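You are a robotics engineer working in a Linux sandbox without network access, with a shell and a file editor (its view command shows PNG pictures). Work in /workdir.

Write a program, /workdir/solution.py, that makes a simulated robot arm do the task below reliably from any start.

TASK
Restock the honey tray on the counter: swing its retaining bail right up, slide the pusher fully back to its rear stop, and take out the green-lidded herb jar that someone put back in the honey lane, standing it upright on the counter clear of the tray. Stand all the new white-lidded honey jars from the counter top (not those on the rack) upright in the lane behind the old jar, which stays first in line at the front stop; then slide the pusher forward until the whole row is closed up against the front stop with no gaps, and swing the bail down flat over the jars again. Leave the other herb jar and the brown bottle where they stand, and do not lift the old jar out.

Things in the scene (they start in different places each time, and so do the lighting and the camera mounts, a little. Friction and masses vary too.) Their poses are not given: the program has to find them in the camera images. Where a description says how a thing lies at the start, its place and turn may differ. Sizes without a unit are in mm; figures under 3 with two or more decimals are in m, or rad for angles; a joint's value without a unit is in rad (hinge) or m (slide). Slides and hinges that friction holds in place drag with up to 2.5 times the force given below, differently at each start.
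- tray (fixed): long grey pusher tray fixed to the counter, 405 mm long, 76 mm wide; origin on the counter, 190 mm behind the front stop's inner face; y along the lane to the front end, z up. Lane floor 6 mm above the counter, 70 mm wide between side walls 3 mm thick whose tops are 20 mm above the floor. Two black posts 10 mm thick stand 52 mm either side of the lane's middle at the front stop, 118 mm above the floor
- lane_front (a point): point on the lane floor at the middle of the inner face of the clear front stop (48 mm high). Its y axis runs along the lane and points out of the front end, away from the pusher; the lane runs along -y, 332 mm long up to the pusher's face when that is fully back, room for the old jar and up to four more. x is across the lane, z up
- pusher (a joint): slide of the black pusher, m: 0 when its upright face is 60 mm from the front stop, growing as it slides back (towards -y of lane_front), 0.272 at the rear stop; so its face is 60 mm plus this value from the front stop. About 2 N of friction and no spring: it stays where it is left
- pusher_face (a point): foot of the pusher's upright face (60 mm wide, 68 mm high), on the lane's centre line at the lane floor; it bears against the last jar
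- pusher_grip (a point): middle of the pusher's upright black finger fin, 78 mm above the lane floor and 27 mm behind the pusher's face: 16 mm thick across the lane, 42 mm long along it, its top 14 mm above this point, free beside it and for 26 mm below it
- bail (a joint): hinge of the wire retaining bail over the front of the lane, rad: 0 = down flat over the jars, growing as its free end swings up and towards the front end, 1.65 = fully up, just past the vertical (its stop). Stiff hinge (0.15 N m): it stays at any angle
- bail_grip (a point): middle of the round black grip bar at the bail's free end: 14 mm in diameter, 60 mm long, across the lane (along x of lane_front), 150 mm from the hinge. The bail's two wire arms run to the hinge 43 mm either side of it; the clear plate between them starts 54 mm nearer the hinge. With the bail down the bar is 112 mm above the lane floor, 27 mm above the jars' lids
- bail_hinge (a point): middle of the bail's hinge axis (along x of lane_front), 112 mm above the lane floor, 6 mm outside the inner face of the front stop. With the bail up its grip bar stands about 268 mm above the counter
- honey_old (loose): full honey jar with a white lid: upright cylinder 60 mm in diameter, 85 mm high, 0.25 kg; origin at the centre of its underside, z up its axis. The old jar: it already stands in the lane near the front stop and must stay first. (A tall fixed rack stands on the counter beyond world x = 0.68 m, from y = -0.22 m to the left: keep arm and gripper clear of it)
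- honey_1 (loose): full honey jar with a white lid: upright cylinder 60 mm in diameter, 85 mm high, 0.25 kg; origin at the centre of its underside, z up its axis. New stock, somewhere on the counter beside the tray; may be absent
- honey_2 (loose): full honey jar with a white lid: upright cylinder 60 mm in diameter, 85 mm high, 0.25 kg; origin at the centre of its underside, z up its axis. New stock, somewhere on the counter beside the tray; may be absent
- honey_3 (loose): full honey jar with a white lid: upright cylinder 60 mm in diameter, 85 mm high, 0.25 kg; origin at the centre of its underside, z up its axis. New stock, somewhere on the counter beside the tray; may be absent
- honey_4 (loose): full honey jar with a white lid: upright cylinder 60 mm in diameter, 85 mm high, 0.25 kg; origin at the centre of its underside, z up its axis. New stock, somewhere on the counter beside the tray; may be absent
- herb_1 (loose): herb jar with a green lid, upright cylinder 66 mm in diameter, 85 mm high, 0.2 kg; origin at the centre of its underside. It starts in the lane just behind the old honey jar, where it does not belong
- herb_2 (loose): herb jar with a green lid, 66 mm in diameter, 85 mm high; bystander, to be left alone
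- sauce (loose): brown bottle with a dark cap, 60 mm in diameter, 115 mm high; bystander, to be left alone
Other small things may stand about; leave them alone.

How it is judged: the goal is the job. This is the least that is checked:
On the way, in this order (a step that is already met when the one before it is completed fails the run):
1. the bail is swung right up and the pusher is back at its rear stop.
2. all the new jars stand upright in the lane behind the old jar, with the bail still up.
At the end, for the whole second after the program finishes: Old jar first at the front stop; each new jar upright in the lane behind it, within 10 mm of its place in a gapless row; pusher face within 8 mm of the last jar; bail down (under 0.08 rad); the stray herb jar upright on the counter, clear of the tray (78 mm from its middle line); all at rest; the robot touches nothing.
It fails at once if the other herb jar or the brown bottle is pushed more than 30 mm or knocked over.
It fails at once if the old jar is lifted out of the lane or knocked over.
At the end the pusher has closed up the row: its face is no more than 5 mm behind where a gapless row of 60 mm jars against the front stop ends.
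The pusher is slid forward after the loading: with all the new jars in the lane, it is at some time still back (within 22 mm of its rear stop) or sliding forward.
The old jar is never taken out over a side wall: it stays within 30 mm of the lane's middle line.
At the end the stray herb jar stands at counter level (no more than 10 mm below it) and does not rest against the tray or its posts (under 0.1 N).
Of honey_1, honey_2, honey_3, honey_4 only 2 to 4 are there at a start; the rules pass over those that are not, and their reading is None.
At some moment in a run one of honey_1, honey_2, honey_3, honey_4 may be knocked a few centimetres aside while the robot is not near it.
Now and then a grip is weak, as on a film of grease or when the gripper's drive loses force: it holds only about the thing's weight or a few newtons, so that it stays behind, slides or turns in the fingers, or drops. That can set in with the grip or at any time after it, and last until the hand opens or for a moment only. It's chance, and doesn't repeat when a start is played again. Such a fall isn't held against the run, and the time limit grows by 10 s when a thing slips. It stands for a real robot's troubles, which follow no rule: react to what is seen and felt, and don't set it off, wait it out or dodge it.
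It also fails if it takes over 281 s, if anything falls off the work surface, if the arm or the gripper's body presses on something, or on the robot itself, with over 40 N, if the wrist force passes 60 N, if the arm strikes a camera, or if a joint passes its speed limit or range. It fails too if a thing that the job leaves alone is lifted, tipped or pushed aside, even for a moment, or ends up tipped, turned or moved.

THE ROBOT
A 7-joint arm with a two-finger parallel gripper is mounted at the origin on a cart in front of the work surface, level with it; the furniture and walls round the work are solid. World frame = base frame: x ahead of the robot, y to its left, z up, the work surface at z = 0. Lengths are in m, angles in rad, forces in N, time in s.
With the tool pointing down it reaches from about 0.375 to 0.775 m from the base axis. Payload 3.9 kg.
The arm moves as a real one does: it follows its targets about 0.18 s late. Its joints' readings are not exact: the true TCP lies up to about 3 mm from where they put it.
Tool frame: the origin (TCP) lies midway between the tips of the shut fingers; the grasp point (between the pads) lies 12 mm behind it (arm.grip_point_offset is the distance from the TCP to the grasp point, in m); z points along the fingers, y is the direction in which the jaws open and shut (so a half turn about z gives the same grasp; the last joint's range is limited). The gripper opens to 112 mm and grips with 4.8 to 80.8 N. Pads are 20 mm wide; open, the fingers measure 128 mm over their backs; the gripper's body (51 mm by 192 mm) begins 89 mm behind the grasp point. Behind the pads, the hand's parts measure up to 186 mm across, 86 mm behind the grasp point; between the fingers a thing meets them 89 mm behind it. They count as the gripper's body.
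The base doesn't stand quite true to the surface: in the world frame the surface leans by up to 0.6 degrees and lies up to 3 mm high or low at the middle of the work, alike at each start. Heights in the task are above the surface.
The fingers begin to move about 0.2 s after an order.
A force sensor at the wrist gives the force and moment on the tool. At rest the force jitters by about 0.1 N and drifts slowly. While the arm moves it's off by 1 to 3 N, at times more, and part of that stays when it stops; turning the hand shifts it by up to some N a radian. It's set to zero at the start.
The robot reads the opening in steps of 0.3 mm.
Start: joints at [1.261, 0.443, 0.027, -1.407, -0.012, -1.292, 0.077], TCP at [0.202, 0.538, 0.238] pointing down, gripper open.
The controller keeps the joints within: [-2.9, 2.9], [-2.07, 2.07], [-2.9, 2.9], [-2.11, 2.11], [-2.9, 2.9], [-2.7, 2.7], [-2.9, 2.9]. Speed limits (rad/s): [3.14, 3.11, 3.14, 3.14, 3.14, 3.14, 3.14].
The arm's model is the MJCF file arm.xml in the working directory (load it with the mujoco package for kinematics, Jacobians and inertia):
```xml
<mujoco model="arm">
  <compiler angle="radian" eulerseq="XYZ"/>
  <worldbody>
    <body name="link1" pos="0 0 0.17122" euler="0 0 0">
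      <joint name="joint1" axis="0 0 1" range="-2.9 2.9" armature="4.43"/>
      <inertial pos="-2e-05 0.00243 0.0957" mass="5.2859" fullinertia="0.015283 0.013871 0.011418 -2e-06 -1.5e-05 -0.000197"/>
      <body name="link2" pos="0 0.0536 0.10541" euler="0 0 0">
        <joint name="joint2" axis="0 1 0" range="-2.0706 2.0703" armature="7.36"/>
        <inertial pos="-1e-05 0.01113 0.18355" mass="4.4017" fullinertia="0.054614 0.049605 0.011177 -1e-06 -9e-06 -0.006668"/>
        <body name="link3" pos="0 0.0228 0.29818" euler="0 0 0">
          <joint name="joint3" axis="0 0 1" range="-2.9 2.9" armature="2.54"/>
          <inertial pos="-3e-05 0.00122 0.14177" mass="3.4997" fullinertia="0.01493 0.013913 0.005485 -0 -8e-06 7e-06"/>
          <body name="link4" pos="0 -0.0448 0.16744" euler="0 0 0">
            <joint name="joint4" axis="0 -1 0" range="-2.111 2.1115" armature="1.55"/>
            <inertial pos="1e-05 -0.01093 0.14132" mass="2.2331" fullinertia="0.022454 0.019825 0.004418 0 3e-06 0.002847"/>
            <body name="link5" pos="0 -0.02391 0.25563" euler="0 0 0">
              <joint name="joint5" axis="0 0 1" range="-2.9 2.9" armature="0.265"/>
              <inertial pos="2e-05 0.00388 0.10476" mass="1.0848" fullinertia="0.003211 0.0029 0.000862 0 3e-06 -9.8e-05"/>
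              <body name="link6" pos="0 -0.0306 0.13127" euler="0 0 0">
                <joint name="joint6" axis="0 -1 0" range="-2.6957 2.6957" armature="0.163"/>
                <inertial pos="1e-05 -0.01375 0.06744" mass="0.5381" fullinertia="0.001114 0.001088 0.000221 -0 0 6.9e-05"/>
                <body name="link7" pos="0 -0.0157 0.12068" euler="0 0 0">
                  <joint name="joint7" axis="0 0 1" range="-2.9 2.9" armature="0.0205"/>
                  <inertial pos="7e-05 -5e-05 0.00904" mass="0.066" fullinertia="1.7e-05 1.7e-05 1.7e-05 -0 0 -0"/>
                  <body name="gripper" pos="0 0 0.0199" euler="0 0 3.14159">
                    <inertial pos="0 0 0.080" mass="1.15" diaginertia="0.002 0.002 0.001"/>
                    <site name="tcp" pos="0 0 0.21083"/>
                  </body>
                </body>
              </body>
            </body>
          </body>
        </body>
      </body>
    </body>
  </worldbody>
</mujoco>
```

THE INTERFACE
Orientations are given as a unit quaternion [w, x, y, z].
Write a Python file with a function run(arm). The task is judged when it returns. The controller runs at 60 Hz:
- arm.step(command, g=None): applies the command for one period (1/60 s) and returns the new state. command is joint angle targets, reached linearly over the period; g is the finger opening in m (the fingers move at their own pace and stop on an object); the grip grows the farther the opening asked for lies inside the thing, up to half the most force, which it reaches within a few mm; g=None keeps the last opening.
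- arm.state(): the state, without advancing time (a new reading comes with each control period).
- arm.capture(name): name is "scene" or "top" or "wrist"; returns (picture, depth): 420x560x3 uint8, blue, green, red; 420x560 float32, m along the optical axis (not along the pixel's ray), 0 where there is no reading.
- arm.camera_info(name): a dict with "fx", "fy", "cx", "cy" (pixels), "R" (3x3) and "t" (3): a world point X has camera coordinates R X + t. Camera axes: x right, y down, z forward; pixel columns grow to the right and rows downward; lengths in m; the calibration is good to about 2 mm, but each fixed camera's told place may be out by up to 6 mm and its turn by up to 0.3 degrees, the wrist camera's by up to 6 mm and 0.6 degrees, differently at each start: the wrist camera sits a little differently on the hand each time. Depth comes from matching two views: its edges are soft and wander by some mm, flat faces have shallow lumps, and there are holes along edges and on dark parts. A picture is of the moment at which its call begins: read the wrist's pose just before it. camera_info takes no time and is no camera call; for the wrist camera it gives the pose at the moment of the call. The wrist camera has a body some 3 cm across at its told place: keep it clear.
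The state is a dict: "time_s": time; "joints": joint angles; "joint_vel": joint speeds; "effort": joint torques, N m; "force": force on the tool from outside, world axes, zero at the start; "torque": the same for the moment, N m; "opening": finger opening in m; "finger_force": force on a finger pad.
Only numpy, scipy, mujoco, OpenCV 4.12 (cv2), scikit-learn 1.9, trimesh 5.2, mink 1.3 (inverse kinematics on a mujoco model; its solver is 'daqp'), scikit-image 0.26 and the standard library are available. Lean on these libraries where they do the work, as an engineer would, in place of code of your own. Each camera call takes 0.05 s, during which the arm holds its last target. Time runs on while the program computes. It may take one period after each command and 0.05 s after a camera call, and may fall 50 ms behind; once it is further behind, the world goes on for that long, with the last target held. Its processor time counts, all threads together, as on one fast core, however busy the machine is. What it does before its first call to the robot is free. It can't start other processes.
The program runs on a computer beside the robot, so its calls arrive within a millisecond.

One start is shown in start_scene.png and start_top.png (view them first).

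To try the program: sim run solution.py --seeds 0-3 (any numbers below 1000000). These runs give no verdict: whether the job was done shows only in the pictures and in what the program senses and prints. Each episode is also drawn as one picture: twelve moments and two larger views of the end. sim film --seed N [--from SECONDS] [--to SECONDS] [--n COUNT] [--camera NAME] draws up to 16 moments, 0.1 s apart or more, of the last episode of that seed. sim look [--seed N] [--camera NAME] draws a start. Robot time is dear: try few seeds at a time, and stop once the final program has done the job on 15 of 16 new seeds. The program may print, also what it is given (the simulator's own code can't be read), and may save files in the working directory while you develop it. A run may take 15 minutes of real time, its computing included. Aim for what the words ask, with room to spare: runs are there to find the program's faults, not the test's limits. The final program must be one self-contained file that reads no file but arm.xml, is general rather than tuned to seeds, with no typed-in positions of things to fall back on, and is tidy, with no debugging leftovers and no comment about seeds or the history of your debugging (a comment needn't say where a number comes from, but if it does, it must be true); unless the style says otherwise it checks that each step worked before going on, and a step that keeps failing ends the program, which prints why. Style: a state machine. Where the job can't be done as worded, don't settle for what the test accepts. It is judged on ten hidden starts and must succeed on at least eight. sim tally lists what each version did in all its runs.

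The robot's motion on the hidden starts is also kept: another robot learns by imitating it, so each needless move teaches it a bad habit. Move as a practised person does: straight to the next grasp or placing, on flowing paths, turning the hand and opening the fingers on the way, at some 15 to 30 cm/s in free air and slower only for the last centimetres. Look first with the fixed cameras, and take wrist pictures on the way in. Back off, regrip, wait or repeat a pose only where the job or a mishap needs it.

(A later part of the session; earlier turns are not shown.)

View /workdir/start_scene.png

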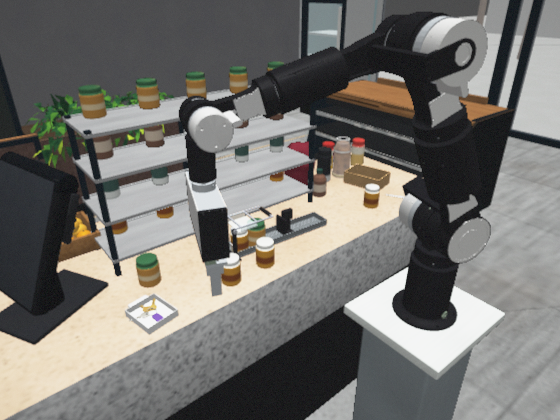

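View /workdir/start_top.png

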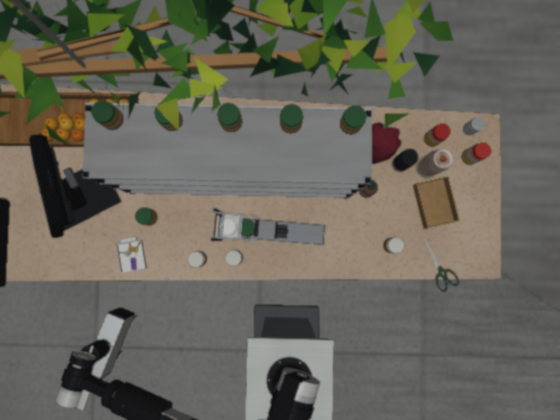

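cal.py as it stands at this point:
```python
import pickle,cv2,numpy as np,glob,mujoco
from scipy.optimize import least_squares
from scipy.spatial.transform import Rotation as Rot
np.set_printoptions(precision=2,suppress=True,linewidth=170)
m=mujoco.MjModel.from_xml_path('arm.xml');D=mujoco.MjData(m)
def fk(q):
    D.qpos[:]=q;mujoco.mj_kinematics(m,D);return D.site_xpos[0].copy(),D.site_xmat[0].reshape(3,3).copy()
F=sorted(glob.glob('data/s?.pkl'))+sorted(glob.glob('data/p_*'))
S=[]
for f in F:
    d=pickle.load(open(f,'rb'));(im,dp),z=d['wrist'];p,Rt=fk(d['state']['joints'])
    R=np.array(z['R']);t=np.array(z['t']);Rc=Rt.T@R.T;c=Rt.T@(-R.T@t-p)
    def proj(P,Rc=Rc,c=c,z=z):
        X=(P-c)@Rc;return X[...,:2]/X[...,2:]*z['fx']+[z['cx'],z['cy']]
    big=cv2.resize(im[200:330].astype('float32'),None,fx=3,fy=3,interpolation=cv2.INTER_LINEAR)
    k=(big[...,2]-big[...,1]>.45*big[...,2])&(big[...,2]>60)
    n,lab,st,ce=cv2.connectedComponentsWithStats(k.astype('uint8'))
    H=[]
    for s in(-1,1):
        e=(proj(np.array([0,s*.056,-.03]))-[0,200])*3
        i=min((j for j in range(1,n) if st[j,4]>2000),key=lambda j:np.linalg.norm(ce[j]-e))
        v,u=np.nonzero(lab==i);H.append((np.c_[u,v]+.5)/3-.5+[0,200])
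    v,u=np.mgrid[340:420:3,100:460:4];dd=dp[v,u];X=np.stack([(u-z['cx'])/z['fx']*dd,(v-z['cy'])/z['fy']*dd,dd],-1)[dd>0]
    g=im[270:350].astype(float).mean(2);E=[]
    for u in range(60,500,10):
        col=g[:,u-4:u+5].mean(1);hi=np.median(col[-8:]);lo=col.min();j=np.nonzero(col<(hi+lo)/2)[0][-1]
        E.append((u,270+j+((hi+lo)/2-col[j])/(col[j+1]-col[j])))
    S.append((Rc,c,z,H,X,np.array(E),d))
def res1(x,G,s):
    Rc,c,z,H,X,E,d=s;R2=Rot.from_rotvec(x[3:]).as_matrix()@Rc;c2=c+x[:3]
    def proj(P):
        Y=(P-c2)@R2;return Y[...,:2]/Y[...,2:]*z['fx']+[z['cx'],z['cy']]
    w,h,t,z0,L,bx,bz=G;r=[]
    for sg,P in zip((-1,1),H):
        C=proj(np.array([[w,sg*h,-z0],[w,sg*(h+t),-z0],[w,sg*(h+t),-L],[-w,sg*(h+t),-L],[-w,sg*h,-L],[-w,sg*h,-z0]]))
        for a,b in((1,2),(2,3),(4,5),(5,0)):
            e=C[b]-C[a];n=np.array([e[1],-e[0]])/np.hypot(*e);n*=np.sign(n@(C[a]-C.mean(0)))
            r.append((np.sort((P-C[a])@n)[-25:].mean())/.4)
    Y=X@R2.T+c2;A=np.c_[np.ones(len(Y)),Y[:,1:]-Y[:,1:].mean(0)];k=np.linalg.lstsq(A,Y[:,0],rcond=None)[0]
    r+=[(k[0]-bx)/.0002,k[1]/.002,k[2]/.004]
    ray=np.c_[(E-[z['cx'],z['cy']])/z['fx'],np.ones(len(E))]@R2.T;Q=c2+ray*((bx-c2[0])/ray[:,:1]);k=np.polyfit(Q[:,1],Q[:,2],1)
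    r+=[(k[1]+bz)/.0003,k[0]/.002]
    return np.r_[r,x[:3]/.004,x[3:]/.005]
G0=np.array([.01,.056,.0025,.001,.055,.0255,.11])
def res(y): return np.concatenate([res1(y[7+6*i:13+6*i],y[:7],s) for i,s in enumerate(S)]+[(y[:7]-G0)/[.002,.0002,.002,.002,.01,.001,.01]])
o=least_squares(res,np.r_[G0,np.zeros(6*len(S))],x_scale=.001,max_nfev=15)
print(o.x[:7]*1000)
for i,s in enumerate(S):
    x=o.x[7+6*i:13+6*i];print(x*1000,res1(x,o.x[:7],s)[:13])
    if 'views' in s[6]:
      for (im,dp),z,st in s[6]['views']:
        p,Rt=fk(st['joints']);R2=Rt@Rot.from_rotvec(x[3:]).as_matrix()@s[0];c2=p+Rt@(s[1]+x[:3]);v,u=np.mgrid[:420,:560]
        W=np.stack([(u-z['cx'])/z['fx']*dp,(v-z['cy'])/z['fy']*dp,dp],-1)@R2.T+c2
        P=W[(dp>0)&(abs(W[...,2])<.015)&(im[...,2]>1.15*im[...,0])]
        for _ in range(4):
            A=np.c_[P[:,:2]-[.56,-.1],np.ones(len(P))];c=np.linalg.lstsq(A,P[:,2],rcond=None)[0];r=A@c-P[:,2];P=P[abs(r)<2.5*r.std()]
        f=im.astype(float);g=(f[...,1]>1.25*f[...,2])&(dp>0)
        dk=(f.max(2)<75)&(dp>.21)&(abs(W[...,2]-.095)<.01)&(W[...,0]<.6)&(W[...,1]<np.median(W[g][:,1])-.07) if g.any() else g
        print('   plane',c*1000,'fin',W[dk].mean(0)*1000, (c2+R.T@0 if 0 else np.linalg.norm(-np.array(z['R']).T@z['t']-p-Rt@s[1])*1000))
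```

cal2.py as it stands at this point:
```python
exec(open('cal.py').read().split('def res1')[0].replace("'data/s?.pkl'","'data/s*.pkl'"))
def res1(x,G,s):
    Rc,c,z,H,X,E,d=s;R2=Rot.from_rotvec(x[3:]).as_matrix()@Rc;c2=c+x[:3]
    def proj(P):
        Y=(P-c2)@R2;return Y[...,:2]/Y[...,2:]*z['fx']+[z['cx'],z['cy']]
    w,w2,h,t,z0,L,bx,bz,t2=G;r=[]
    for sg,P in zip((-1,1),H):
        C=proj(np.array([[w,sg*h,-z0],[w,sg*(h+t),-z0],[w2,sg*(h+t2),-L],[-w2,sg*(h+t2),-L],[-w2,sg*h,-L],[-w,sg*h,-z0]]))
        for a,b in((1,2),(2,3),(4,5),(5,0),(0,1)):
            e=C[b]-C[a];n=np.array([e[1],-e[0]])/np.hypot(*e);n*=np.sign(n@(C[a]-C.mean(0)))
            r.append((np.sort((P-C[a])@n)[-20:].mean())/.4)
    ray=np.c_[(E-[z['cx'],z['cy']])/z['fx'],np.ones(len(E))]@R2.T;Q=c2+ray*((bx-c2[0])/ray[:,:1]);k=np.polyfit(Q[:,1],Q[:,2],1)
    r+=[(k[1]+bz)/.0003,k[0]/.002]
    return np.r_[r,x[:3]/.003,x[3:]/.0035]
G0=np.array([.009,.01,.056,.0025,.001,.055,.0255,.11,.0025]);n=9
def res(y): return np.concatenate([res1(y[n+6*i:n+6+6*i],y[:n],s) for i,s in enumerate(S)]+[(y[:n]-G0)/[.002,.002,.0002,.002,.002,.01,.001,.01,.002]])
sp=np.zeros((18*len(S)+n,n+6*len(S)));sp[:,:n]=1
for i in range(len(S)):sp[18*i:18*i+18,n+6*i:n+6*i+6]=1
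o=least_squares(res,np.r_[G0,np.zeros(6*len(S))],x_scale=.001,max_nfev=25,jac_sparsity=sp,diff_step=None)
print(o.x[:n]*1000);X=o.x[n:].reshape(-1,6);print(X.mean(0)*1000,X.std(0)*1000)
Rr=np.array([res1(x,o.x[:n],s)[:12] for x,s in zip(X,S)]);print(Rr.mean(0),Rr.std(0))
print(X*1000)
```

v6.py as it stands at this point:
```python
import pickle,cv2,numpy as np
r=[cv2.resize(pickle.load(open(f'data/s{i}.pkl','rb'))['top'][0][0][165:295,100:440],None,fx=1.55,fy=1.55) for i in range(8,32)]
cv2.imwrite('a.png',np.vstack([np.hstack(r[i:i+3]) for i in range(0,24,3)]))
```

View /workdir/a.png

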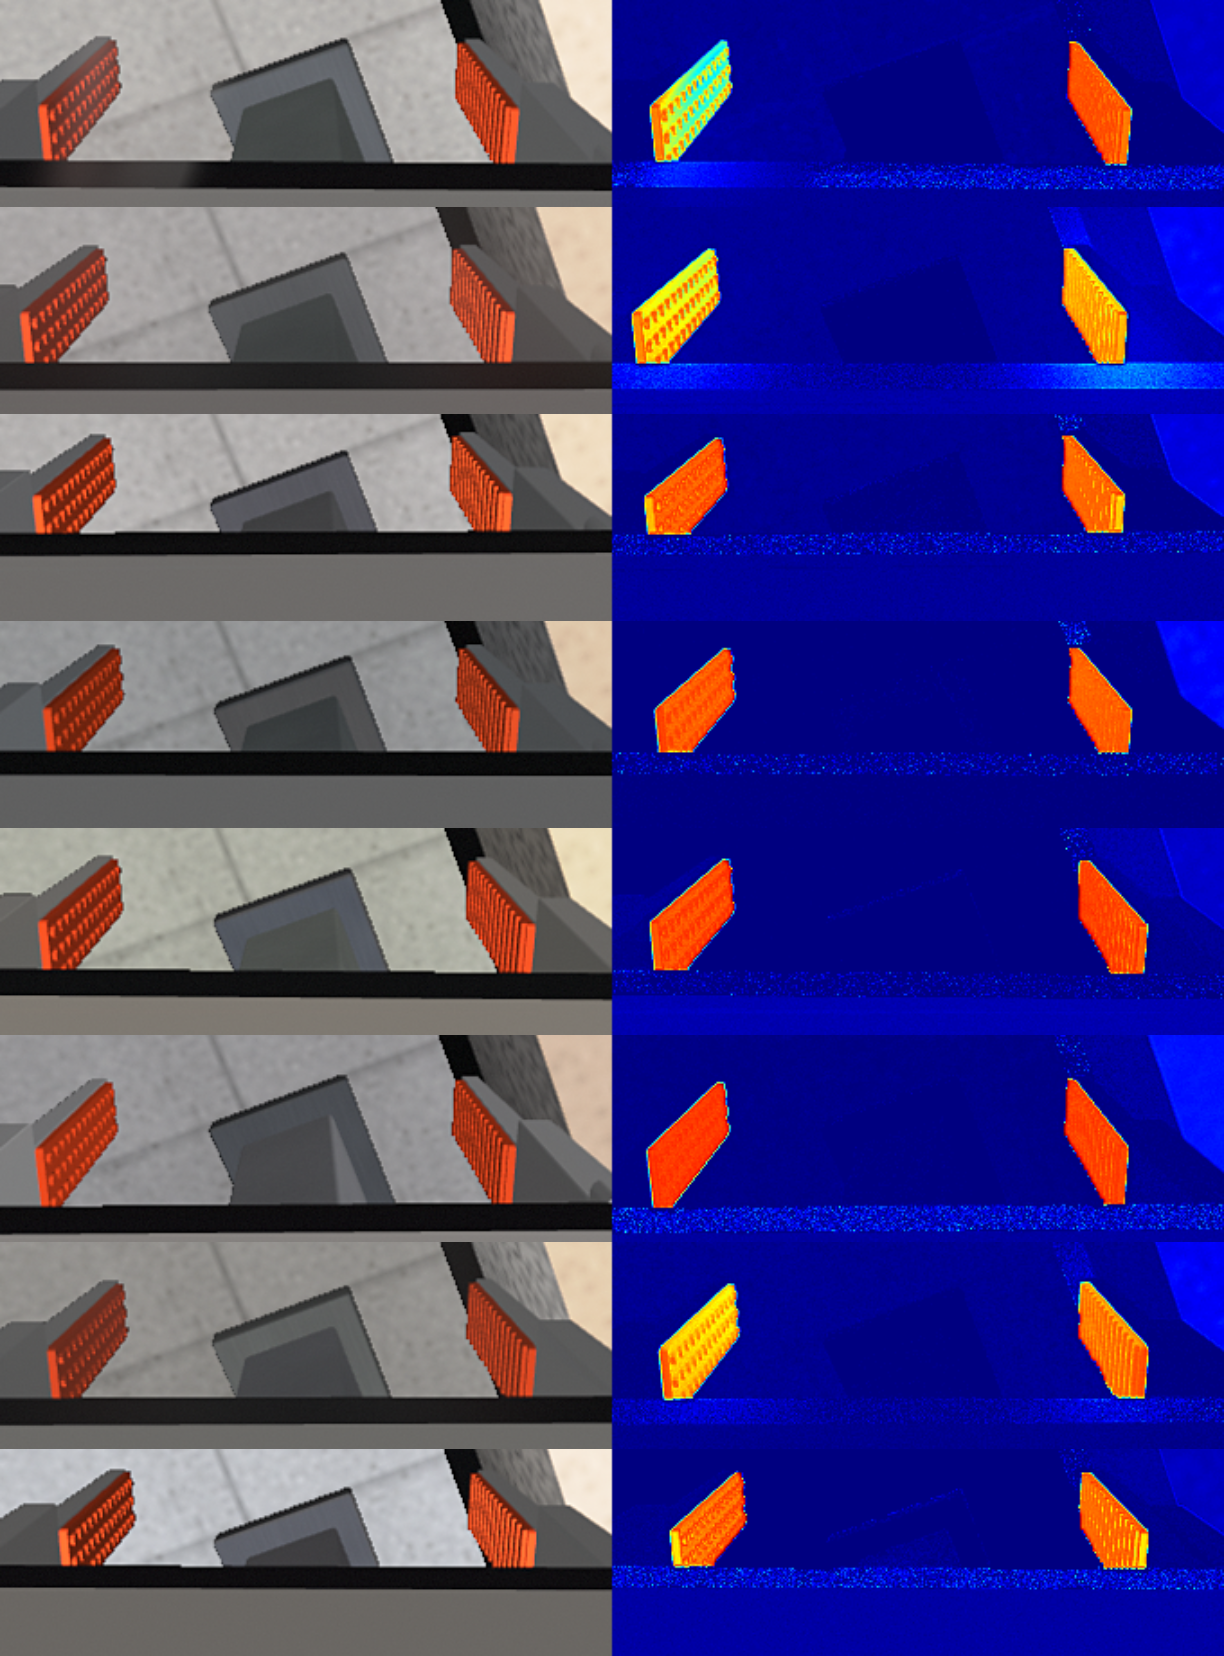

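```bash
cd /workdir; python3 - <<'E'
s=open('cal.py').read()
s=s.replace("k=(big[...,2]-big[...,1]>.45*big[...,2])&(big[...,2]>60)","red=big[...,2]-big[...,1];k=red>np.maximum(.45*cv2.dilate(red,np.ones((9,9))),30)")
s=s.replace("if st[j,4]>2000)","if st[j,4]>5000)")
open('cal.py','w').write(s)
s=open('cal2.py').read()
s=s.replace("w,w2,h,t,z0,L,bx,bz,t2=G","w,w2,h,t,z0,L,bx,bz,t2,ta,tb,za=G").replace("        C=proj(","        t=G[3]+sg*ta;t2=G[8]+sg*tb;z0=G[4]+sg*za\n        C=proj(").replace(",(0,1)):","):").replace(".0025]);n=9",".0025,0,0,0]);n=12").replace(".01,.002]]",".01,.002,.002,.002,.002]]").replace("18*","16*").replace("+18","+16").replace("[:12]","[:10]").replace("jac_sparsity=sp,","").replace("max_nfev=25","max_nfev=6")
open('cal2.py','w').write(s)
E
time python3 cal2.py
```

```text
[  9.24   9.46  56.05   2.87   3.28  55.84  25.65 118.11   2.36   0.47   0.66   0.91]
[-0.21  1.18  0.17 -0.76 -0.04  0.65] [2.5  2.25 2.3  2.85 2.45 3.64]
[ 0.01 -0.01 -0.03  0.01 -0.01  0.01  0.02 -0.01 -0.    0.09] [0.19 0.31 0.3  0.39 0.2  0.34 0.28 0.27 0.36 0.32]
[[ 2.18 -1.17  0.7  -5.13  1.    5.7 ]
 [ 1.22  4.67 -0.03 -2.98  1.31  3.36]
 [ 2.32  4.36 -3.75 -4.08 -0.14  3.81]
 [ 3.5  -0.49 -3.09  4.37  0.78 -1.83]
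 [-2.82  1.03  3.09 -2.7   0.7  -0.52]
 [-0.26 -1.91  2.19  2.74 -3.35 -1.34]
 [ 1.76 -0.55  0.29 -1.78 -1.02  1.35]
 [-2.46  5.82  2.71 -3.73  5.51  0.52]
 [ 2.    1.86  2.21  1.32  2.2  -1.73]
 [-4.2   1.85  3.33  2.79 -0.53 -5.36]
 [ 2.56 -0.03  3.14  0.75  0.1  -2.92]
 [ 0.91  3.72 -0.26  0.41 -3.78 -5.23]
 [ 3.35  0.15 -1.65  2.94 -0.3  -3.89]
 [-1.43  0.55  1.24 -2.38  2.49  3.11]
 [-2.68  0.84  1.03  1.75 -0.94  0.55]
 [ 1.34  0.16 -2.42 -1.07 -2.21  4.25]
 [ 0.2   0.37  3.75  1.98  3.02 -2.64]
 [-5.34  5.07 -2.11 -4.26 -2.47  3.9 ]
 [ 1.96  4.32 -0.13 -4.61 -2.54  4.75]
 [ 3.16  1.86  0.59 -1.4   2.96 -3.2 ]
 [-1.02 -2.32 -2.6   2.89 -2.25  1.08]
 [-2.79  3.46 -2.41  0.92 -6.41 -0.61]
 [ 2.47  0.23  1.97 -4.16 -0.8   7.5 ]
 [-1.38  0.49  1.68 -3.28  1.26  2.21]
 [ 2.72  0.58 -2.88 -3.6  -3.5   3.43]
 [-4.02 -3.16 -0.03  5.23  0.57 -6.25]
 [-2.55  0.85 -5.18 -2.51  1.09  5.91]
 [-5.21 -0.63 -2.8   0.62 -0.54 -3.43]
 [-0.83 -1.    3.44 -2.49  2.03  3.53]
 [-1.24  2.49  0.45 -1.4   3.75  4.46]
 [ 0.31  2.88  0.51  2.48  1.29 -4.81]
 [-0.53 -1.41  1.29  0.69 -3.08  0.79]
 [ 1.21  4.66 -0.04 -3.02  1.33  3.32]
 [-1.39  0.49  1.7  -3.23  1.23  2.21]]

real	0m43.788s
user	0m45.936s
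sys	0m0.336s
```

```bash
cd /workdir; cat > k.py <<'E'
import mujoco,mink,numpy as np,time
from scipy.spatial.transform import Rotation as Rot
np.set_printoptions(precision=3,suppress=True,linewidth=170)
m=mujoco.MjModel.from_xml_path('arm.xml');C=mink.Configuration(m)
T=mink.FrameTask('tcp','site',1.,.3);Po=mink.PostureTask(m,[0,0,.2,0,0,0,0]);L=[mink.ConfigurationLimit(m)]
def ik(P,q,q3,n=12):
    R=Rot.from_euler('ZXY',[P[3],np.pi,P[4]]).as_matrix()
    C.update(q);T.set_target(mink.SE3.from_rotation_and_translation(mink.SO3.from_matrix(R),np.array(P[:3])));Po.set_target(np.array([0,0,q3,0,0,0,0.]))
    for i in range(n):C.integrate_inplace(mink.solve_ik(C,[T,Po],1.,'daqp',1e-6,limits=L),1.)
    return C.q.copy(),np.linalg.norm(T.compute_error(C))
q0=np.array([0,.44,0,-1.4,0,-1.29,0])
t=time.process_time();ik([.5,0,.1,0,0],q0,0,100);print((time.process_time()-t)*10,'ms/iter')
for q3 in(-.6,-.3,0,.3,.6):
    q,e=ik([.65,-.26,.04,-1.57,0],q0,q3);D=C.data;print(q3,q,round(e,4),'link6',D.xpos[6],'axis',D.xmat[6].reshape(3,3)[:,1],'l5',D.xpos[5],'l4',D.xpos[4])
for P in([.40,0,.045],[.41,0,.045],[.42,0,.045],[.43,0,.045],[.38,0,.13],[.35,0,.2],[.3,0,.3],[.76,0,.04],[.8,0,.04],[.76,0,.2],[.72,0,.35]):
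    q,e=ik(P+[0,0],q0,0);print(P,q,round(e,4),np.linalg.norm(np.array(P)+[0,0,.351-.2766]).round(3))
E
python3 k.py
```

```text
0.07899919999999838 ms/iter
-0.6 [-0.079  1.063 -0.6   -1.041  0.562 -1.185  0.938] 0.0 link6 [ 0.659 -0.247  0.391] axis [0.591 0.807 0.   ] l5 [ 0.579 -0.151  0.441] l4 [0.396 0.008 0.525]
-0.3 [-0.185  0.956 -0.3   -1.108  0.272 -1.114  1.086] 0.0 link6 [ 0.657 -0.246  0.391] axis [ 0.466  0.885 -0.   ] l5 [ 0.567 -0.164  0.449] l4 [ 0.372 -0.036  0.556]
0 [-0.325  0.877 -0.    -1.186 -0.    -1.078  1.245] 0.0 link6 [ 0.655 -0.245  0.391] axis [ 0.32   0.948 -0.   ] l5 [ 0.555 -0.179  0.453] l4 [ 0.349 -0.084  0.574]
0.3 [-0.489  0.833  0.3   -1.267 -0.251 -1.077  1.407] 0.0 link6 [ 0.653 -0.245  0.391] axis [ 0.163  0.987 -0.   ] l5 [ 0.543 -0.196  0.454] l4 [ 0.328 -0.137  0.58 ]
0.6 [-0.664  0.829  0.6   -1.345 -0.483 -1.113  1.566] 0.0 link6 [ 0.65  -0.244  0.391] axis [ 0.004  1.    -0.   ] l5 [ 0.532 -0.213  0.449] l4 [ 0.308 -0.191  0.572]
[0.4, 0, 0.045] [ 0.099  0.389 -0.008 -2.111  0.012 -0.656  0.081] 0.0155 0.417
[0.41, 0, 0.045] [ 0.094  0.392 -0.    -2.111  0.    -0.639  0.094] 0.0004 0.427
[0.42, 0, 0.045] [ 0.092  0.406 -0.    -2.085 -0.    -0.65   0.092] 0.0 0.437
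[0.43, 0, 0.045] [ 0.09   0.421 -0.    -2.058 -0.    -0.662  0.09 ] 0.0 0.446
[0.38, 0, 0.13] [ 0.102  0.184  0.    -2.099 -0.    -0.858  0.102] 0.0 0.431
[0.35, 0, 0.2] [ 0.111  0.024 -0.    -2.062 -0.    -1.055  0.111] 0.0 0.445
[0.3, 0, 0.3] [ 0.129 -0.173 -0.    -1.962 -0.    -1.352  0.129] 0.0 0.48
[0.76, 0, 0.04] [ 0.051  1.013  0.    -0.904 -0.    -1.224  0.051] 0.0 0.769
[0.8, 0, 0.04] [ 0.048  1.131 -0.    -0.657 -0.    -1.353  0.048] 0.0 0.808
[0.76, 0, 0.2] [ 0.051  0.926 -0.    -0.658 -0.    -1.558  0.051] 0.0 0.808
[0.72, 0, 0.35] [ 0.054  0.853  0.    -0.407 -0.    -1.882  0.054] 0.0 0.836
```

```bash
cd /workdir; cat > part1.py <<'E'
"""Restock the honey tray: a state machine for a 7-joint arm with a parallel gripper.

The top camera gives the layout; wrist pictures taken on the way in give each grasp to a
millimetre or two; the wrist force and the finger opening tell whether a step worked.

A hand pose is the array (x, y, z, yaw, lean): the TCP, the heading of the hand's camera side,
and the hand's lean about the jaw axis (0 = pointing straight down). The jaws always open level.
A place in the lane is (across, back, up): from the lane's middle line, behind the front stop,
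and above the counter.
"""
import itertools
from dataclasses import dataclass, field

import cv2
import mink
import mujoco
import numpy as np
from scipy import ndimage
from scipy.optimize import least_squares
from scipy.spatial.transform import Rotation

cv2.setNumThreads(1)

DT = 1 / 60
UP = np.array([0, 0, 1.0, 0, 0])

# The tray, with heights above the counter.
FLOOR, WALL_TOP, TRAY_HALF, TRAY_END = 0.006, 0.026, 0.038, 0.393
HINGE_BACK, HINGE_UP, BAIL_LENGTH, BAIL_UP, BAR_RADIUS = -0.006, 0.118, 0.150, 1.65, 0.007
FACE_REAR, FIN_BEHIND_FACE, FIN_UP, FIN_TOP, FIN_THICK = 0.332, 0.027, 0.084, 0.098, 0.016

# The jars and the rack.
JAR_HEIGHT, HONEY, HERB = 0.085, 0.060, 0.066
RACK_X, RACK_Y = 0.68, -0.22

# The hand, in the tool frame. The outlines are those of the orange pads, the hand wide open, as
# the wrist camera sees them; BODY_EDGE is the (x, z) of the edge of the body's grey face.
GRIP_DEPTH, WRIST_LENGTH = 0.012, 0.351
PAD_OUTLINES = np.array([
    [[9.2, -56.0, -2.4], [9.2, -58.4, -2.4], [9.5, -57.7, -55.8],
     [-9.5, -57.7, -55.8], [-9.5, -56.0, -55.8], [-9.2, -56.0, -2.4]],
    [[9.2, 56.0, -4.2], [9.2, 59.4, -4.2], [9.5, 59.1, -55.8],
     [-9.5, 59.1, -55.8], [-9.5, 56.0, -55.8], [-9.2, 56.0, -4.2]]]) / 1000
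BODY_EDGE = (0.02565, -0.1181)


class Failure(Exception):
    """A step that cannot be done; ends the program."""


def heading(angle):
    return np.array([np.cos(angle), np.sin(angle)])


def smoothstep(x):
    x = np.clip(x, 0, 1)
    return x * x * (3 - 2 * x)


def distance(a, b):
    """Distance in plan."""
    return float(np.hypot(a[0] - b[0], a[1] - b[1]))


def hand_rotation(pose):
    """Rotation matrix of one hand pose or of an array of them."""
    pose = np.asarray(pose)
    angles = np.stack([pose[..., 3], np.full(pose.shape[:-1], np.pi), pose[..., 4]], -1)
    return Rotation.from_euler("ZXY", angles).as_matrix()


def grasp_pose(point, yaw, lean=0.0):
    """The hand pose that has its grasp point at `point`."""
    pose = np.r_[point, yaw, lean]
    pose[:3] += GRIP_DEPTH * hand_rotation(pose)[:, 2]
    return pose


@dataclass
class Plane:
    """The counter top: z = slope . (x, y) + level."""
    slope: np.ndarray
    level: float

    def z(self, xy):
        return np.asarray(xy)[..., :2] @ self.slope + self.level

    def above(self, xy, height):
        xy = np.asarray(xy)[..., :2]
        return np.concatenate([xy, (self.z(xy) + height)[..., None]], -1)


@dataclass
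class Lane:
    """The tray's place: the middle of the front stop and the heading out of the front end."""
    origin: np.ndarray
    angle: float
    counter: Plane

    @property
    def forward(self):
        return heading(self.angle)

    @property
    def across(self):
        return heading(self.angle - np.pi / 2)

    def point(self, across, back, up):
        across, back, up = np.broadcast_arrays(across, back, up)
        xy = self.origin + across[..., None] * self.across - back[..., None] * self.forward
        return self.counter.above(xy, up)

    def place_of(self, point):
        """(across, back) of world points."""
        offset = np.asarray(point)[..., :2] - self.origin
        return offset @ self.across, -offset @ self.forward

    def holds(self, xy):
        across, back = self.place_of(xy)
        return abs(across) < 0.02 and 0 < back < TRAY_END

    def bar(self, angle):
        return self.point(0.0, HINGE_BACK + BAIL_LENGTH * np.cos(angle),
                          HINGE_UP + BAIL_LENGTH * np.sin(angle))

    def fin(self, face):
        return self.point(0.0, face + FIN_BEHIND_FACE, FIN_UP)


@dataclass(eq=False)
class Jar:
    """A jar. `axis` points from its base to its lid; `height` is its centre's above the counter."""
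    xy: np.ndarray
    diameter: float
    height: float = JAR_HEIGHT / 2
    axis: np.ndarray = field(default_factory=lambda: np.array([0, 0, 1.0]))

    @property
    def upright(self):
        return self.axis[2] > 0.95


# --------------------------------------------------------------------------------------- seeing

class View:
    """One picture as world points, heights above the counter, and colours relative to the counter's."""

    def __init__(self, image, depth, info, rotation, centre, counter=None, counter_colour=None):
        self.depth, self.rotation, self.centre = depth, rotation, centre
        self.focal = np.array([info["fx"], info["fy"]])
        self.principal = np.array([info["cx"], info["cy"]])
        rows, columns = np.indices(depth.shape, dtype=np.float32)
        rays = cv2.merge([(columns - info["cx"]) / info["fx"], (rows - info["cy"]) / info["fy"],
                          np.ones_like(rows)]).astype(np.float32)
        self.points = cv2.transform(rays * depth[..., None], np.c_[rotation, centre])
        self.counter = counter or self.fit_counter()
        self.height = self.points[..., 2] - self.counter.z(self.points).astype(np.float32)
        self.height[depth <= 0] = -1
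        flat = np.abs(self.height[::4, ::4]) < 0.008
        self.counter_colour = np.median(image[::4, ::4][flat], 0) if flat.sum() > 500 else counter_colour
        self.colour = cv2.transform(image.astype(np.float32), np.diag(1 / self.counter_colour))
        blue, green, red = cv2.split(self.colour)
        self.bright = (blue + green + red) / 3
        self.warm = (red - blue) / (3 * self.bright + 0.1)
        self.green = (green - red) / (self.bright + 0.1)

    def fit_counter(self):
        points = self.points[::3, ::3][self.depth[::3, ::3] > 0].astype(float)
        points = points[(points[:, 0] < RACK_X) & (np.abs(points[:, 2]) < 0.03) & (points[:, 0] > 0.3)]
        terms = np.c_[points[:, :2], np.ones(len(points))]
        misfit = points[:, 2] - np.median(points[:, 2])
        for _ in range(5):
            keep = np.abs(misfit) < 3.5 * np.median(np.abs(misfit))
            fit = np.linalg.lstsq(terms[keep], points[keep, 2], rcond=None)[0]
            misfit = points[:, 2] - terms @ fit
        return Plane(fit[:2], fit[2])

    def project(self, points):
        local = (points - self.centre) @ self.rotation
        return local[..., :2] / local[..., 2:] * self.focal + self.principal

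    def sample(self, channel, points):
        """A channel's values where world points appear; NaN outside the picture."""
        pixels = self.project(points).astype(np.float32)
        values = cv2.remap(channel, pixels.reshape(-1, pixels.shape[-2], 2), None, cv2.INTER_LINEAR,
                           borderMode=cv2.BORDER_CONSTANT, borderValue=np.nan)
        return values.reshape(pixels.shape[:-1])

    def edges(self, channel, points, outward, reach, contrast):
        """Search outward through each point for the steepest rise; gives offsets and which are clear."""
        steps = np.linspace(-reach, reach, 41)
        profiles = self.sample(channel, points[:, None] + steps[:, None] * outward[:, None])
        rise = np.nan_to_num(ndimage.gaussian_filter1d(profiles, 1.5, axis=1, order=1))
        peak = rise.argmax(1)
        weight = np.clip(rise, 0, None) * (np.abs(np.arange(len(steps)) - peak[:, None]) <= 4)
        total = weight.sum(1)
        return weight @ steps / (total + 1e-9), (total > contrast) & (peak > 1) & (peak < len(steps) - 2)

    def dark_points(self, lane):
        """The black things over the lane's middle as world points, and their (across, back, up)."""
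        dark = (self.bright < 0.62) & (self.green < 0.12) & (self.warm < 0.05) & (self.height > 0.07)
        points = self.points[dark]
        return (points, *lane.place_of(points), self.height[dark])


def calibrate_wrist(image, info, rotation, centre):
    """The wrist camera's true pose on the hand, from where it sees the open pads and the body."""
    focal, principal = info["fx"], np.array([info["cx"], info["cy"]])

    def project(points, rot, cen):
        local = (points - cen) @ rot
        return local[..., :2] / local[..., 2:] * focal + principal

    pads, zoom = [], 3
    for outline in PAD_OUTLINES:
        corners = project(outline, rotation, centre)
        low, high = (corners.min(0) - 25).astype(int), (corners.max(0) + 25).astype(int)
        crop = cv2.resize(image[low[1]:high[1], low[0]:high[0]].astype(np.float32), None, fx=zoom, fy=zoom)
        red = crop[..., 2] - crop[..., 1]
        labels, _ = ndimage.label(red > np.maximum(0.45 * cv2.dilate(red, np.ones((9, 9))), 30))
        if labels.max() == 0:
            raise Failure("the wrist camera does not see the finger pads")
        largest = labels == np.bincount(labels.ravel())[1:].argmax() + 1
        pads.append((np.argwhere(largest)[:, ::-1] + 0.5) / zoom - 0.5 + low)

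    row = int(project(np.array([BODY_EDGE[0], 0, BODY_EDGE[1]]), rotation, centre)[1])
    grey = cv2.blur(image[row - 40:row + 45].mean(2), (9, 1))
    edge = []
    for column in range(60, 500, 10):
        profile = grey[:, column]
        half = (np.median(profile[-8:]) + profile.min()) / 2
        i = np.nonzero(profile[:-1] <= half)[0][-1]
        edge.append((column, row - 40 + i + (half - profile[i]) / (profile[i + 1] - profile[i] + 1e-9)))
    edge_rays = np.c_[(np.array(edge) - principal) / focal, np.ones(len(edge))]

    def corrected(x):
        return Rotation.from_rotvec(x[3:]).as_matrix() @ rotation, centre + x[:3]

    def misfit(x):
        rot, cen = corrected(x)
        errors = []
        for outline, pixels in zip(PAD_OUTLINES, pads):
            corners = project(outline, rot, cen)
            for a, b in ((1, 2), (2, 3), (4, 5), (5, 0)):
                side = corners[b] - corners[a]
                normal = np.array([side[1], -side[0]]) / np.hypot(*side)
                normal *= np.sign(normal @ (corners[a] - corners.mean(0)))
                errors.append(np.partition((pixels - corners[a]) @ normal, -20)[-20:].mean() / 0.4)
        rays = edge_rays @ rot.T
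        hits = cen + rays * (BODY_EDGE[0] - cen[0]) / rays[:, :1]
        slope, level = np.polyfit(hits[:, 1], hits[:, 2], 1)
        return np.r_[errors, (level - BODY_EDGE[1]) / 0.0003, slope / 0.002, x[:3] / 0.003, x[3:] / 0.0035]

    return corrected(least_squares(misfit, np.zeros(6), x_scale=0.001, max_nfev=6).x)


def plan_grid(low, high, cell):
    """Plan positions (x, y) of a regular grid."""
    return np.stack(np.meshgrid(*(np.arange(a, b, cell) for a, b in zip(low, high)), indexing="ij"), -1)


def disc(radius, cell):
    span = np.arange(-int(radius / cell), int(radius / cell) + 1) * cell
    return (np.hypot(span[:, None], span) <= radius).astype(np.float32)


def find_standing(view, low, high, cell):
    """The upright jars whose lids show within a rectangle of the counter."""
    grid = plan_grid(low, high, cell)
    points = view.counter.above(grid, JAR_HEIGHT + FLOOR / 2)
    height = view.sample(cv2.medianBlur(view.height, 5), points)
    level = np.abs(height - JAR_HEIGHT - FLOOR / 2) < 0.02
    green = view.sample(view.green, points) > 0.15
    white = (view.sample(view.warm, points) < 0.005) & (view.sample(view.bright, points) > 0.85) & ~green
    jars = []
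    for diameter, colour in ((HONEY, white), (HERB, green)):
        lid = (level & colour).astype(np.float32)
        kernel = disc(diameter / 2 - 0.002, cell)
        fill = cv2.filter2D(lid, -1, kernel / kernel.sum(), borderType=cv2.BORDER_CONSTANT)
        while fill.max() > 0.55:
            xy = grid[np.unravel_index(fill.argmax(), fill.shape)]
            for _ in range(2):
                near = (np.linalg.norm(grid - xy, axis=-1) < diameter / 2 + 0.003) & (lid > 0)
                xy = grid[near].mean(0)
            jars.append(Jar(xy, diameter, float(np.median(height[near])) - JAR_HEIGHT / 2))
            fill[np.linalg.norm(grid - xy, axis=-1) < 0.05] = 0
    return jars


def refine_lid(view, jar):
    """Centre an upright jar on the rim of its lid in a wrist picture."""
    outward = np.c_[heading(np.linspace(0, 2 * np.pi, 48, endpoint=False)).T, np.zeros(48)]
    channel = -view.green if jar.diameter == HERB else -view.colour[..., 0].copy()
    centre = view.counter.above(jar.xy, jar.height + JAR_HEIGHT / 2)
    offsets, clear = view.edges(channel, centre + (jar.diameter / 2 - 0.001) * outward, outward, 0.006, 0.03)
    if clear.sum() > 24:
        fit = least_squares(lambda x: outward[clear, :2] @ x[:2] + x[2] - offsets[clear], np.zeros(3),
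                            loss="cauchy", f_scale=0.0005, x_scale=0.001)
        jar.xy = jar.xy + fit.x[:2]
        return fit.x


def guess_lane(view, green_lids):
    """The tray's rough place: the grey strip with a black bar and posts around one of the green lids."""
    back = np.linspace(0.19, 0.38, 12)
    inside = np.array([(x, b, WALL_TOP / 2) for x in (-0.026, 0, 0.026) for b in back])
    outside = np.array([(x, b, WALL_TOP / 2) for x in (-0.05, 0.05) for b in back]
                       + [(x, TRAY_END + 0.012, WALL_TOP / 2) for x in np.linspace(-0.03, 0.03, 6)])
    black = np.array([(x, HINGE_BACK + BAIL_LENGTH, HINGE_UP) for x in (-0.02, 0, 0.02)]
                     + [(x, HINGE_BACK, HINGE_UP) for x in (-0.052, 0.052)])
    marks = np.vstack([inside, outside, black])
    angles, backs = (a.ravel() for a in np.meshgrid(np.radians(np.arange(0, 360, 1.5)),
                                                    np.arange(0.085, 0.135, 0.005)))
    forward, across = heading(angles).T, heading(angles - np.pi / 2).T
    best = (-np.inf, None)
    for lid in green_lids:
        origins = lid.xy + backs[:, None] * forward
        xy = origins[:, None] + marks[:, :1] * across[:, None] - marks[:, 1:2] * forward[:, None]
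        points = view.counter.above(xy, marks[:, 2])
        warm = np.clip(view.sample(view.warm, points), -0.06, 0) / 0.06
        flat = np.abs(view.sample(view.height, points[:, :len(inside)])) < 0.035
        score = ((flat * -warm[:, :len(inside)]).mean(1) + warm[:, len(inside):-len(black)].mean(1)
                 - view.sample(view.bright, points[:, -len(black):]).mean(1) + 1)
        score = np.nan_to_num(score, nan=-1)
        i = score.argmax()
        if score[i] > best[0]:
            best = (score[i], Lane(origins[i], (angles[i] + np.pi) % (2 * np.pi) - np.pi, view.counter))
    if best[0] < 0.5:
        raise Failure("cannot find the tray")
    return best[1]


def fit_lane(view, lane, reaches):
    """Fit the lane to the tray's outline and the lowered bail's bar; None if too little of them shows."""
    lane = Lane(lane.origin, lane.angle, view.counter)
    for reach in reaches:
        eye_across, eye_back = lane.place_of(view.centre)
        marks = []                                         # across, back, up, outward (across, back)
        for side in (-1, 1):
            up = 0.0 if side * eye_across > TRAY_HALF else WALL_TOP
            marks += [(side * TRAY_HALF, b, up, side, 0) for b in np.linspace(0.165, 0.38, 30)]
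        up = 0.0 if eye_back > TRAY_END else WALL_TOP
        marks += [(x, TRAY_END, up, 0, 1) for x in np.linspace(-0.03, 0.03, 6)]
        on_bar = np.arange(len(marks) + 20) >= len(marks)
        bar_back = HINGE_BACK + BAIL_LENGTH
        half_width = BAR_RADIUS * np.hypot(1, (eye_back - bar_back) / (view.centre[2] - HINGE_UP))
        marks += [(x, bar_back + side * half_width, HINGE_UP, 0, side)
                  for side in (-1, 1) for x in np.linspace(-0.024, 0.024, 10)]
        across, back, up, out_across, out_back = np.array(marks).T
        points = lane.point(across, back, up)
        outward = np.c_[out_across[:, None] * lane.across - out_back[:, None] * lane.forward, 0 * up]
        offsets, clear = np.where(on_bar, view.edges(np.sqrt(view.bright), points, outward, reach, 0.03),
                                  view.edges(view.warm, points, outward, reach, 0.012))
        clear = clear > 0
        if (clear & (out_across != 0)).sum() < 25 or (clear & (out_back != 0)).sum() < 6:
            return None
        terms = np.c_[out_across, out_back, out_across * (back - 0.27) - out_back * across][clear]
        fit = least_squares(lambda x: terms @ x - offsets[clear], np.zeros(3), lambda x: terms,
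                            loss="soft_l1", f_scale=0.0004, x_scale=0.001)
        shift_across, shift_back, turn = fit.x
        lane = Lane(lane.origin + (shift_across - 0.27 * turn) * lane.across - shift_back * lane.forward,
                    lane.angle + turn, view.counter)
        lane.dbg = (fit.fun, np.c_[across, back, out_across, out_back][clear])
    return lane


def see_pusher(view, lane):
    """How far behind the front stop the pusher's face is, from the top of its fin; None if unseen."""
    _, across, back, up = view.dark_points(lane)
    back = back[(np.abs(across) < 0.012) & (np.abs(up - FIN_TOP + 0.006) < 0.015)
                & (back > 0.06) & (back < TRAY_END)]
    if len(back) < 10:
        return None
    middles = np.arange(0.08, TRAY_END, 0.002)
    counts = (np.abs(back - middles[:, None]) < 0.021).sum(1)
    back = back[np.abs(back - middles[counts.argmax()]) < 0.028]
    front, rear = np.percentile(back, (3, 97))
    return (front + rear) / 2 - FIN_BEHIND_FACE if rear - front > 0.02 else None


def see_bail(view, lane):
    """The bail's angle, from its black bar; None if unseen."""
    points, across, _, _ = view.dark_points(lane)
    points = points[np.abs(across) < 0.025]
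    rays = points - view.centre
    points = points + 0.7 * BAR_RADIUS * rays / np.linalg.norm(rays, axis=1, keepdims=True)
    back, up = lane.place_of(points)[1] - HINGE_BACK, points[:, 2] - view.counter.z(points) - HINGE_UP
    on_arc = (np.abs(np.hypot(back, up) - BAIL_LENGTH) < 0.009) & (up > -0.012)
    return float(np.median(np.arctan2(up, back)[on_arc])) if on_arc.sum() > 30 else None
E
cat > t1.py <<'E'
from part1 import *
import pickle,glob,time
np.set_printoptions(precision=1,suppress=True,linewidth=190)
m=mujoco.MjModel.from_xml_path('arm.xml');D=mujoco.MjData(m)
def fk(q):
    D.qpos[:]=q;mujoco.mj_kinematics(m,D);return D.site_xpos[0].copy(),D.site_xmat[0].reshape(3,3).copy()
def top(d):
    (im,dp),z=d['top'];R=np.array(z['R']);v=View(im,dp,z,R.T,-R.T@z['t'])
    J=find_standing(v,(.3,-.6),(.72,.72),.004)
    l0=guess_lane(v,[j for j in J if j.diameter==HERB]);l=fit_lane(v,l0,(.015,.012))
    return v,J,l0,l
for i in range(32):
    t=time.process_time();v,J,l0,l=top(pickle.load(open(f'data/s{i}.pkl','rb')));t=time.process_time()-t
    h=[j for j in J if j.diameter==HERB and l.holds(j.xy)]
    print(i,'%.2f'%t,l.origin*1e3,'%.1f'%np.degrees(l.angle),(l0.origin-l.origin)*1e3,'push %.0f'%(1e3*(see_pusher(v,l) or 0)),np.array(l.place_of(h[0].xy))*1e3,sum(j.diameter==HERB for j in J),[tuple((j.xy*1e3).astype(int).tolist()) for j in J if j.diameter==HONEY])
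for f in sorted(glob.glob('data/p_*')):
    d=pickle.load(open(f,'rb'));v,J,l0,l=top(d);print('top',l.origin*1e3,np.degrees(l.angle),see_pusher(v,l))
    (im,dp),z=d['wrist'];p,Rt=fk(d['state']['joints']);R=np.array(z['R'])
    t=time.process_time();Rc,c=calibrate_wrist(im,z,Rt.T@R.T,Rt.T@(-R.T@z['t']-p));print(time.process_time()-t,c*1e3)
    for (im,dp),z,s in d['views'][:4]:
        t=time.process_time();p,Rt=fk(s['joints']);w=View(im,dp,z,Rt@Rc,p+Rt@c);t1=time.process_time()-t
        k=fit_lane(w,l,(.018,.005));t2=time.process_time()-t
        if k is None: print('none');k=l
        else:
          r,M=k.dbg;print(k.origin*1e3,'%.2f'%np.degrees(k.angle),'mid',k.point(0,.2,0)*1e3,len(r),'res',[round(np.median(r[q])*1e3,1) for q in (M[:,2]<0,M[:,2]>0,M[:,1]>.39,M[:,3]<0,(M[:,3]>0)&(M[:,1]<.2)) if q.any()],'%.3f %.3f'%(t1,t2))
        print('    push',see_pusher(w,k),'bail',see_bail(w,k))
        for j in find_standing(w,(.35,-.2),(.65,.45),.002): a=j.xy*1e3;x=refine_lid(w,j);print('    ',j.diameter,a,j.xy*1e3,x if x is None else x[2]*1e3,round(j.height*1e3+42.5,1),np.array(k.place_of(j.xy))*1e3)
E
python3 t1.py
```

```text
0 0.08 [579.9 213.5] 78.5 [ 1.5 -2.9] push 181 [  1.2 112.5] 2 [(558, 158), (630, -306), (439, -248), (489, 481), (461, 220), (590, 165)]
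1 0.07 [427.9 225.4] 100.4 [ 0.8 -1.5] push 189 [  0.8 111.6] 2 [(426, 169), (517, -267), (563, 241), (534, 327), (633, -292), (460, 176)]
2 0.07 [552.5 199.8] 80.6 [-0.2  0.7] push 200 [  0.5 114.3] 2 [(534, 142), (597, -223), (564, -306), (556, 380), (567, 149), (512, 294)]
3 0.07 [433.  138.9] 92.0 [-1.9  3. ] push 202 [  0.1 112. ] 2 [(426, 78), (644, -261), (512, -408), (477, 265), (533, 345), (457, 84)]
4 0.06 [526.  113.9] 80.1 [1.  0.2] push 192 [ -0.3 114.6] 2 [(502, 57), (431, -414), (605, -235), (397, 456), (535, 50)]
5 0.07 [515.7 232.7] 84.7 [-0.3  1.1] push 179 [  1.2 114. ] 2 [(498, 174), (457, -235), (575, -327), (518, 414), (531, 182)]
6 0.07 [542.  246.5] 87.3 [-0.3 -1.8] push 171 [ -0.7 111.8] 2 [(526, 192), (610, -275), (464, -379), (562, 199), (435, 413)]
7 0.07 [558.4 193. ] 83.8 [ 1.2 -2.7] push 170 [  1.8 112.5] 2 [(538, 137), (577, 144), (653, -260), (515, 285), (469, -304), (451, 347)]
8 0.07 [457.9 167.8] 96.5 [-2.1  1.4] push 205 [  0.1 113.3] 2 [(450, 109), (608, -344), (487, -410), (496, 371), (405, 311), (482, 114)]
9 0.07 [523.9 150.1] 96.3 [2.1 1.4] push 173 [  1.7 113.8] 2 [(517, 92), (661, -286), (501, 247), (479, 434), (552, 90)]
10 0.07 [545.3 188.9] 81.8 [ 1.3 -1.6] push 199 [ -0.  111.4] 2 [(526, 129), (423, 372), (439, -377), (479, 485), (562, -283), (561, 125)]
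11 0.06 [573.8  99.4] 79.2 [-0.2 -2.3] push 145 [  0.7 112.3] 2 [(550, 46), (485, -351), (628, -295), (586, 52), (459, 311)]
12 0.06 [569.9 177.3] 82.3 [2.5 0.9] push 172 [  2.7 113.8] 2 [(553, 125), (609, -250), (588, 120), (565, 316)]
13 0.07 [594.7 153.1] 84.5 [-0.4  1.5] push 191 [  1.5 113.5] 2 [(578, 94), (514, -390), (480, 200), (535, 410), (668, -266), (613, 90)]
14 0.07 [451.   99.1] 98.5 [ 0.9 -0.8] push 164 [ -1.2 115.9] 2 [(474, 41), (446, 447), (533, -374), (431, -364), (473, 314), (441, 39)]
15 0.07 [560.3 250.6] 79.6 [-0.1 -1.6] push 175 [  0.1 111.6] 2 [(541, 193), (576, -231), (417, 266), (484, 424), (477, -273), (574, 198)]
16 0.07 [474.3 173.6] 86.3 [-0.4 -1.5] push 174 [  1.1 111.5] 2 [(468, 127), (525, -350), (426, 287), (440, 395), (445, -289)]
17 0.07 [543.4 140.9] 86.9 [-0.2 -1.1] push 187 [  0.1 111.1] 2 [(523, 92), (446, -302), (639, -306), (551, 271), (448, 414), (557, 83)]
18 0.07 [489.9 185.5] 80.5 [-0.4 -3.6] push 142 [  1.1 113.6] 2 [(467, 136), (418, 338), (494, -254), (503, 127), (560, -361), (455, 432)]
19 0.06 [563.9 172.4] 80.0 [-0.3 -2.7] push 153 [ -0.9 112.8] 2 [(542, 114), (490, 409), (603, -303), (577, 111)]
20 0.07 [503.3 110.3] 90.8 [ 4.4 -0.6] push 184 [  2.8 115.6] 2 [(491, 61), (454, -357), (527, 50), (562, -376), (418, 276)]
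21 0.07 [523.2 180.5] 80.5 [-0.2 -1.8] push 160 [  1.  111.8] 2 [(502, 126), (461, -317), (505, 390), (562, -233), (536, 131)]
22 0.07 [448.6 162.6] 93.6 [ 1.5 -0.1] push 143 [  0.3 110.2] 2 [(435, 106), (481, 318), (571, 387), (421, -320), (469, 114), (657, -279)]
23 0.07 [575.1 266.9] 80.6 [-1.2 -1.6] push 188 [ -0.1 111.8] 2 [(550, 213), (506, 389), (446, 305), (599, -219), (587, 208), (532, -426)]
24 0.06 [455.7 175.9] 90.2 [0.6 0.5] push 159 [  0.3 114.5] 2 [(442, 114), (455, 266), (473, 128), (502, -281)]
25 0.06 [446.6  10.1] 87.0 [-0.4 -2.4] push 140 [ -0.2 112.4] 2 [(434, -49), (444, 197), (550, -272), (468, -50)]
26 0.06 [542.4 184.7] 94.8 [-0.5  2.3] push 170 [ -1.  112.6] 2 [(538, 126), (456, 407), (468, -229), (568, 141)]
27 0.06 [468.3 189.6] 86.1 [ 0.4 -2.8] push 145 [  2.4 112.7] 2 [(468, 154), (509, -357), (426, 346), (463, -265), (423, 465)]
28 0.06 [524.1 269.7] 79.5 [ 2.2 -1.2] push 162 [  2.5 110.8] 2 [(509, 214), (474, 491), (522, -233), (430, -438), (445, 378)]
29 0.06 [497.7  73.2] 84.7 [ 0.9 -2.2] push 143 [ -0.2 112.1] 2 [(479, 17), (594, -392), (439, 295), (514, 17)]
30 0.07 [523.7 108.6] 91.9 [-1.7 -0.1] push 198 [ -2.5 115. ] 2 [(514, 46), (570, -419), (512, 470), (428, -228), (469, 298), (549, 53)]
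31 0.06 [474.1  51.8] 88.7 [-2.6  0.6] push 165 [ -0.2 109.4] 2 [(455, 2), (599, -393), (541, 262), (491, -8)]
top [428.7 225.6] 100.19654478945014 0.18833064856393733
0.02421871000000042 [  70.1   10.4 -190.8]
[432.9 217.6] 100.50 mid [469.3  21.   -1.6] 82 res [np.float64(0.3), np.float64(0.3), np.float64(1.8), np.float64(0.4), np.float64(0.1)] 0.008 0.013
    push 0.18734942854344241 bail 0.010871347557746776
     0.06 [449.2 169.7] [451.5 167.7] 0.8529882827303414 101.8 [ 9.3 52.5]
     0.06 [539.9 322.5] [540.2 321.8] 2.1226379753791997 85.1 [124.5 -82.9]
     0.06 [563.7 237.7] [563.9 236.5] -1.4281227842450537 85.1 [132.2   5.3]
     0.066 [453.4 111.7] [452.7 115.4] -1.534042722437779 91.1 [  0.9 104.2]
[432.1 217.5] 100.59 mid [468.8  20.9  -1.3] 86 res [np.float64(1.0), np.float64(0.9), np.float64(1.2), np.float64(0.3), np.float64(-0.0)] 0.009 0.014
    push 0.1882959731664083 bail 0.009446119916253739
     0.06 [429.3 175. ] [432.5 171.1] 0.04325477995116045 101.7 [-8.1 45.7]
     0.06 [568.  235.8] [567.3 235.3] 2.132435984904843 85.1 [136.3   7.4]
     0.066 [455.2 113.7] [455.9 111.5] -1.5695585322653356 91.2 [  3.9 108.6]
[433.7 218.8] 100.41 mid [469.9  22.1  -1.1] 79 res [np.float64(0.4), np.float64(0.3), np.float64(0.1), np.float64(0.1)] 0.007 0.012
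    push 0.1881452458270331 bail 0.009641006769613355
     0.066 [451.6 115.8] [452.  112.3] -1.364780849767759 91.3 [ -1.2 108. ]
[434.4 217.1] 100.42 mid [470.6  20.4  -1.2] 68 res [np.float64(0.3), np.float64(0.2), np.float64(0.1), np.float64(0.2)] 0.007 0.012
    push 0.18638785713978606 bail 0.009787742277636027
     0.06 [433.2 167.6] [435.2 166.3] 0.71004374581826 101.8 [-8.4 50.2]
     0.066 [454.9 109.4] [453.8 113.5] -2.138594032844098 91.2 [  0.4 105.4]
top [432.7 139. ] 92.05422471557016 0.2016624821133678
0.02247515999999994 [  67.5    6.3 -189.1]
[433.9 147.4] 92.06 mid [441.1 -52.5   1. ] 83 res [np.float64(0.6), np.float64(0.5), np.float64(3.1), np.float64(0.7), np.float64(0.2)] 0.008 0.012
    push 0.19847458441716345 bail 0.007897172838830518
     0.06 [425.9  93.6] [427.1  93.3] -0.062114901976831054 101.2 [-8.7 53.7]
     0.06 [479.5 271.6] [479.3 270.2] 2.103154828757398 84.6 [  49.8 -121.2]
     0.066 [438.4  36. ] [438.2  41.3] -1.7973928218570605 90.7 [  0.5 106.2]
[433.7 146.6] 92.12 mid [441.1 -53.2   1.6] 86 res [np.float64(1.3), np.float64(0.9), np.float64(2.6), np.float64(0.5), np.float64(0.0)] 0.009 0.013
    push 0.19889686267767076 bail 0.005920133144285991
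     0.06 [424.5 103.6] [427.  99.] -0.44061596069490216 101.2 [-8.5 47.3]
     0.066 [440.5  39.3] [439.9  36.3] -0.41569365667698976 90.8 [  2.1 110.4]
[435.5 146.8] 91.95 mid [442.3 -53.1   1.7] 80 res [np.float64(0.6), np.float64(0.6), np.float64(0.1), np.float64(0.1)] 0.007 0.011
    push 0.19928879707460426 bail 0.006079317617499804
     0.066 [437.6  37.8] [438.2  34.9] -1.351724449284224 90.8 [ -1.1 111.9]
[436.3 146.1] 91.71 mid [442.3 -53.9   1.8] 68 res [np.float64(0.8), np.float64(0.6), np.float64(0.3), np.float64(0.3)] 0.006 0.011
    push 0.19862107730221365 bail 0.0041534185813324204
     0.06 [426.7  98.1] [429.2  96.3] 0.8169888132675768 101.1 [-8.5 49.5]
     0.066 [439.5  35.2] [439.1  37.9] -2.4571471029087046 90.6 [ -0.4 108.2]
```

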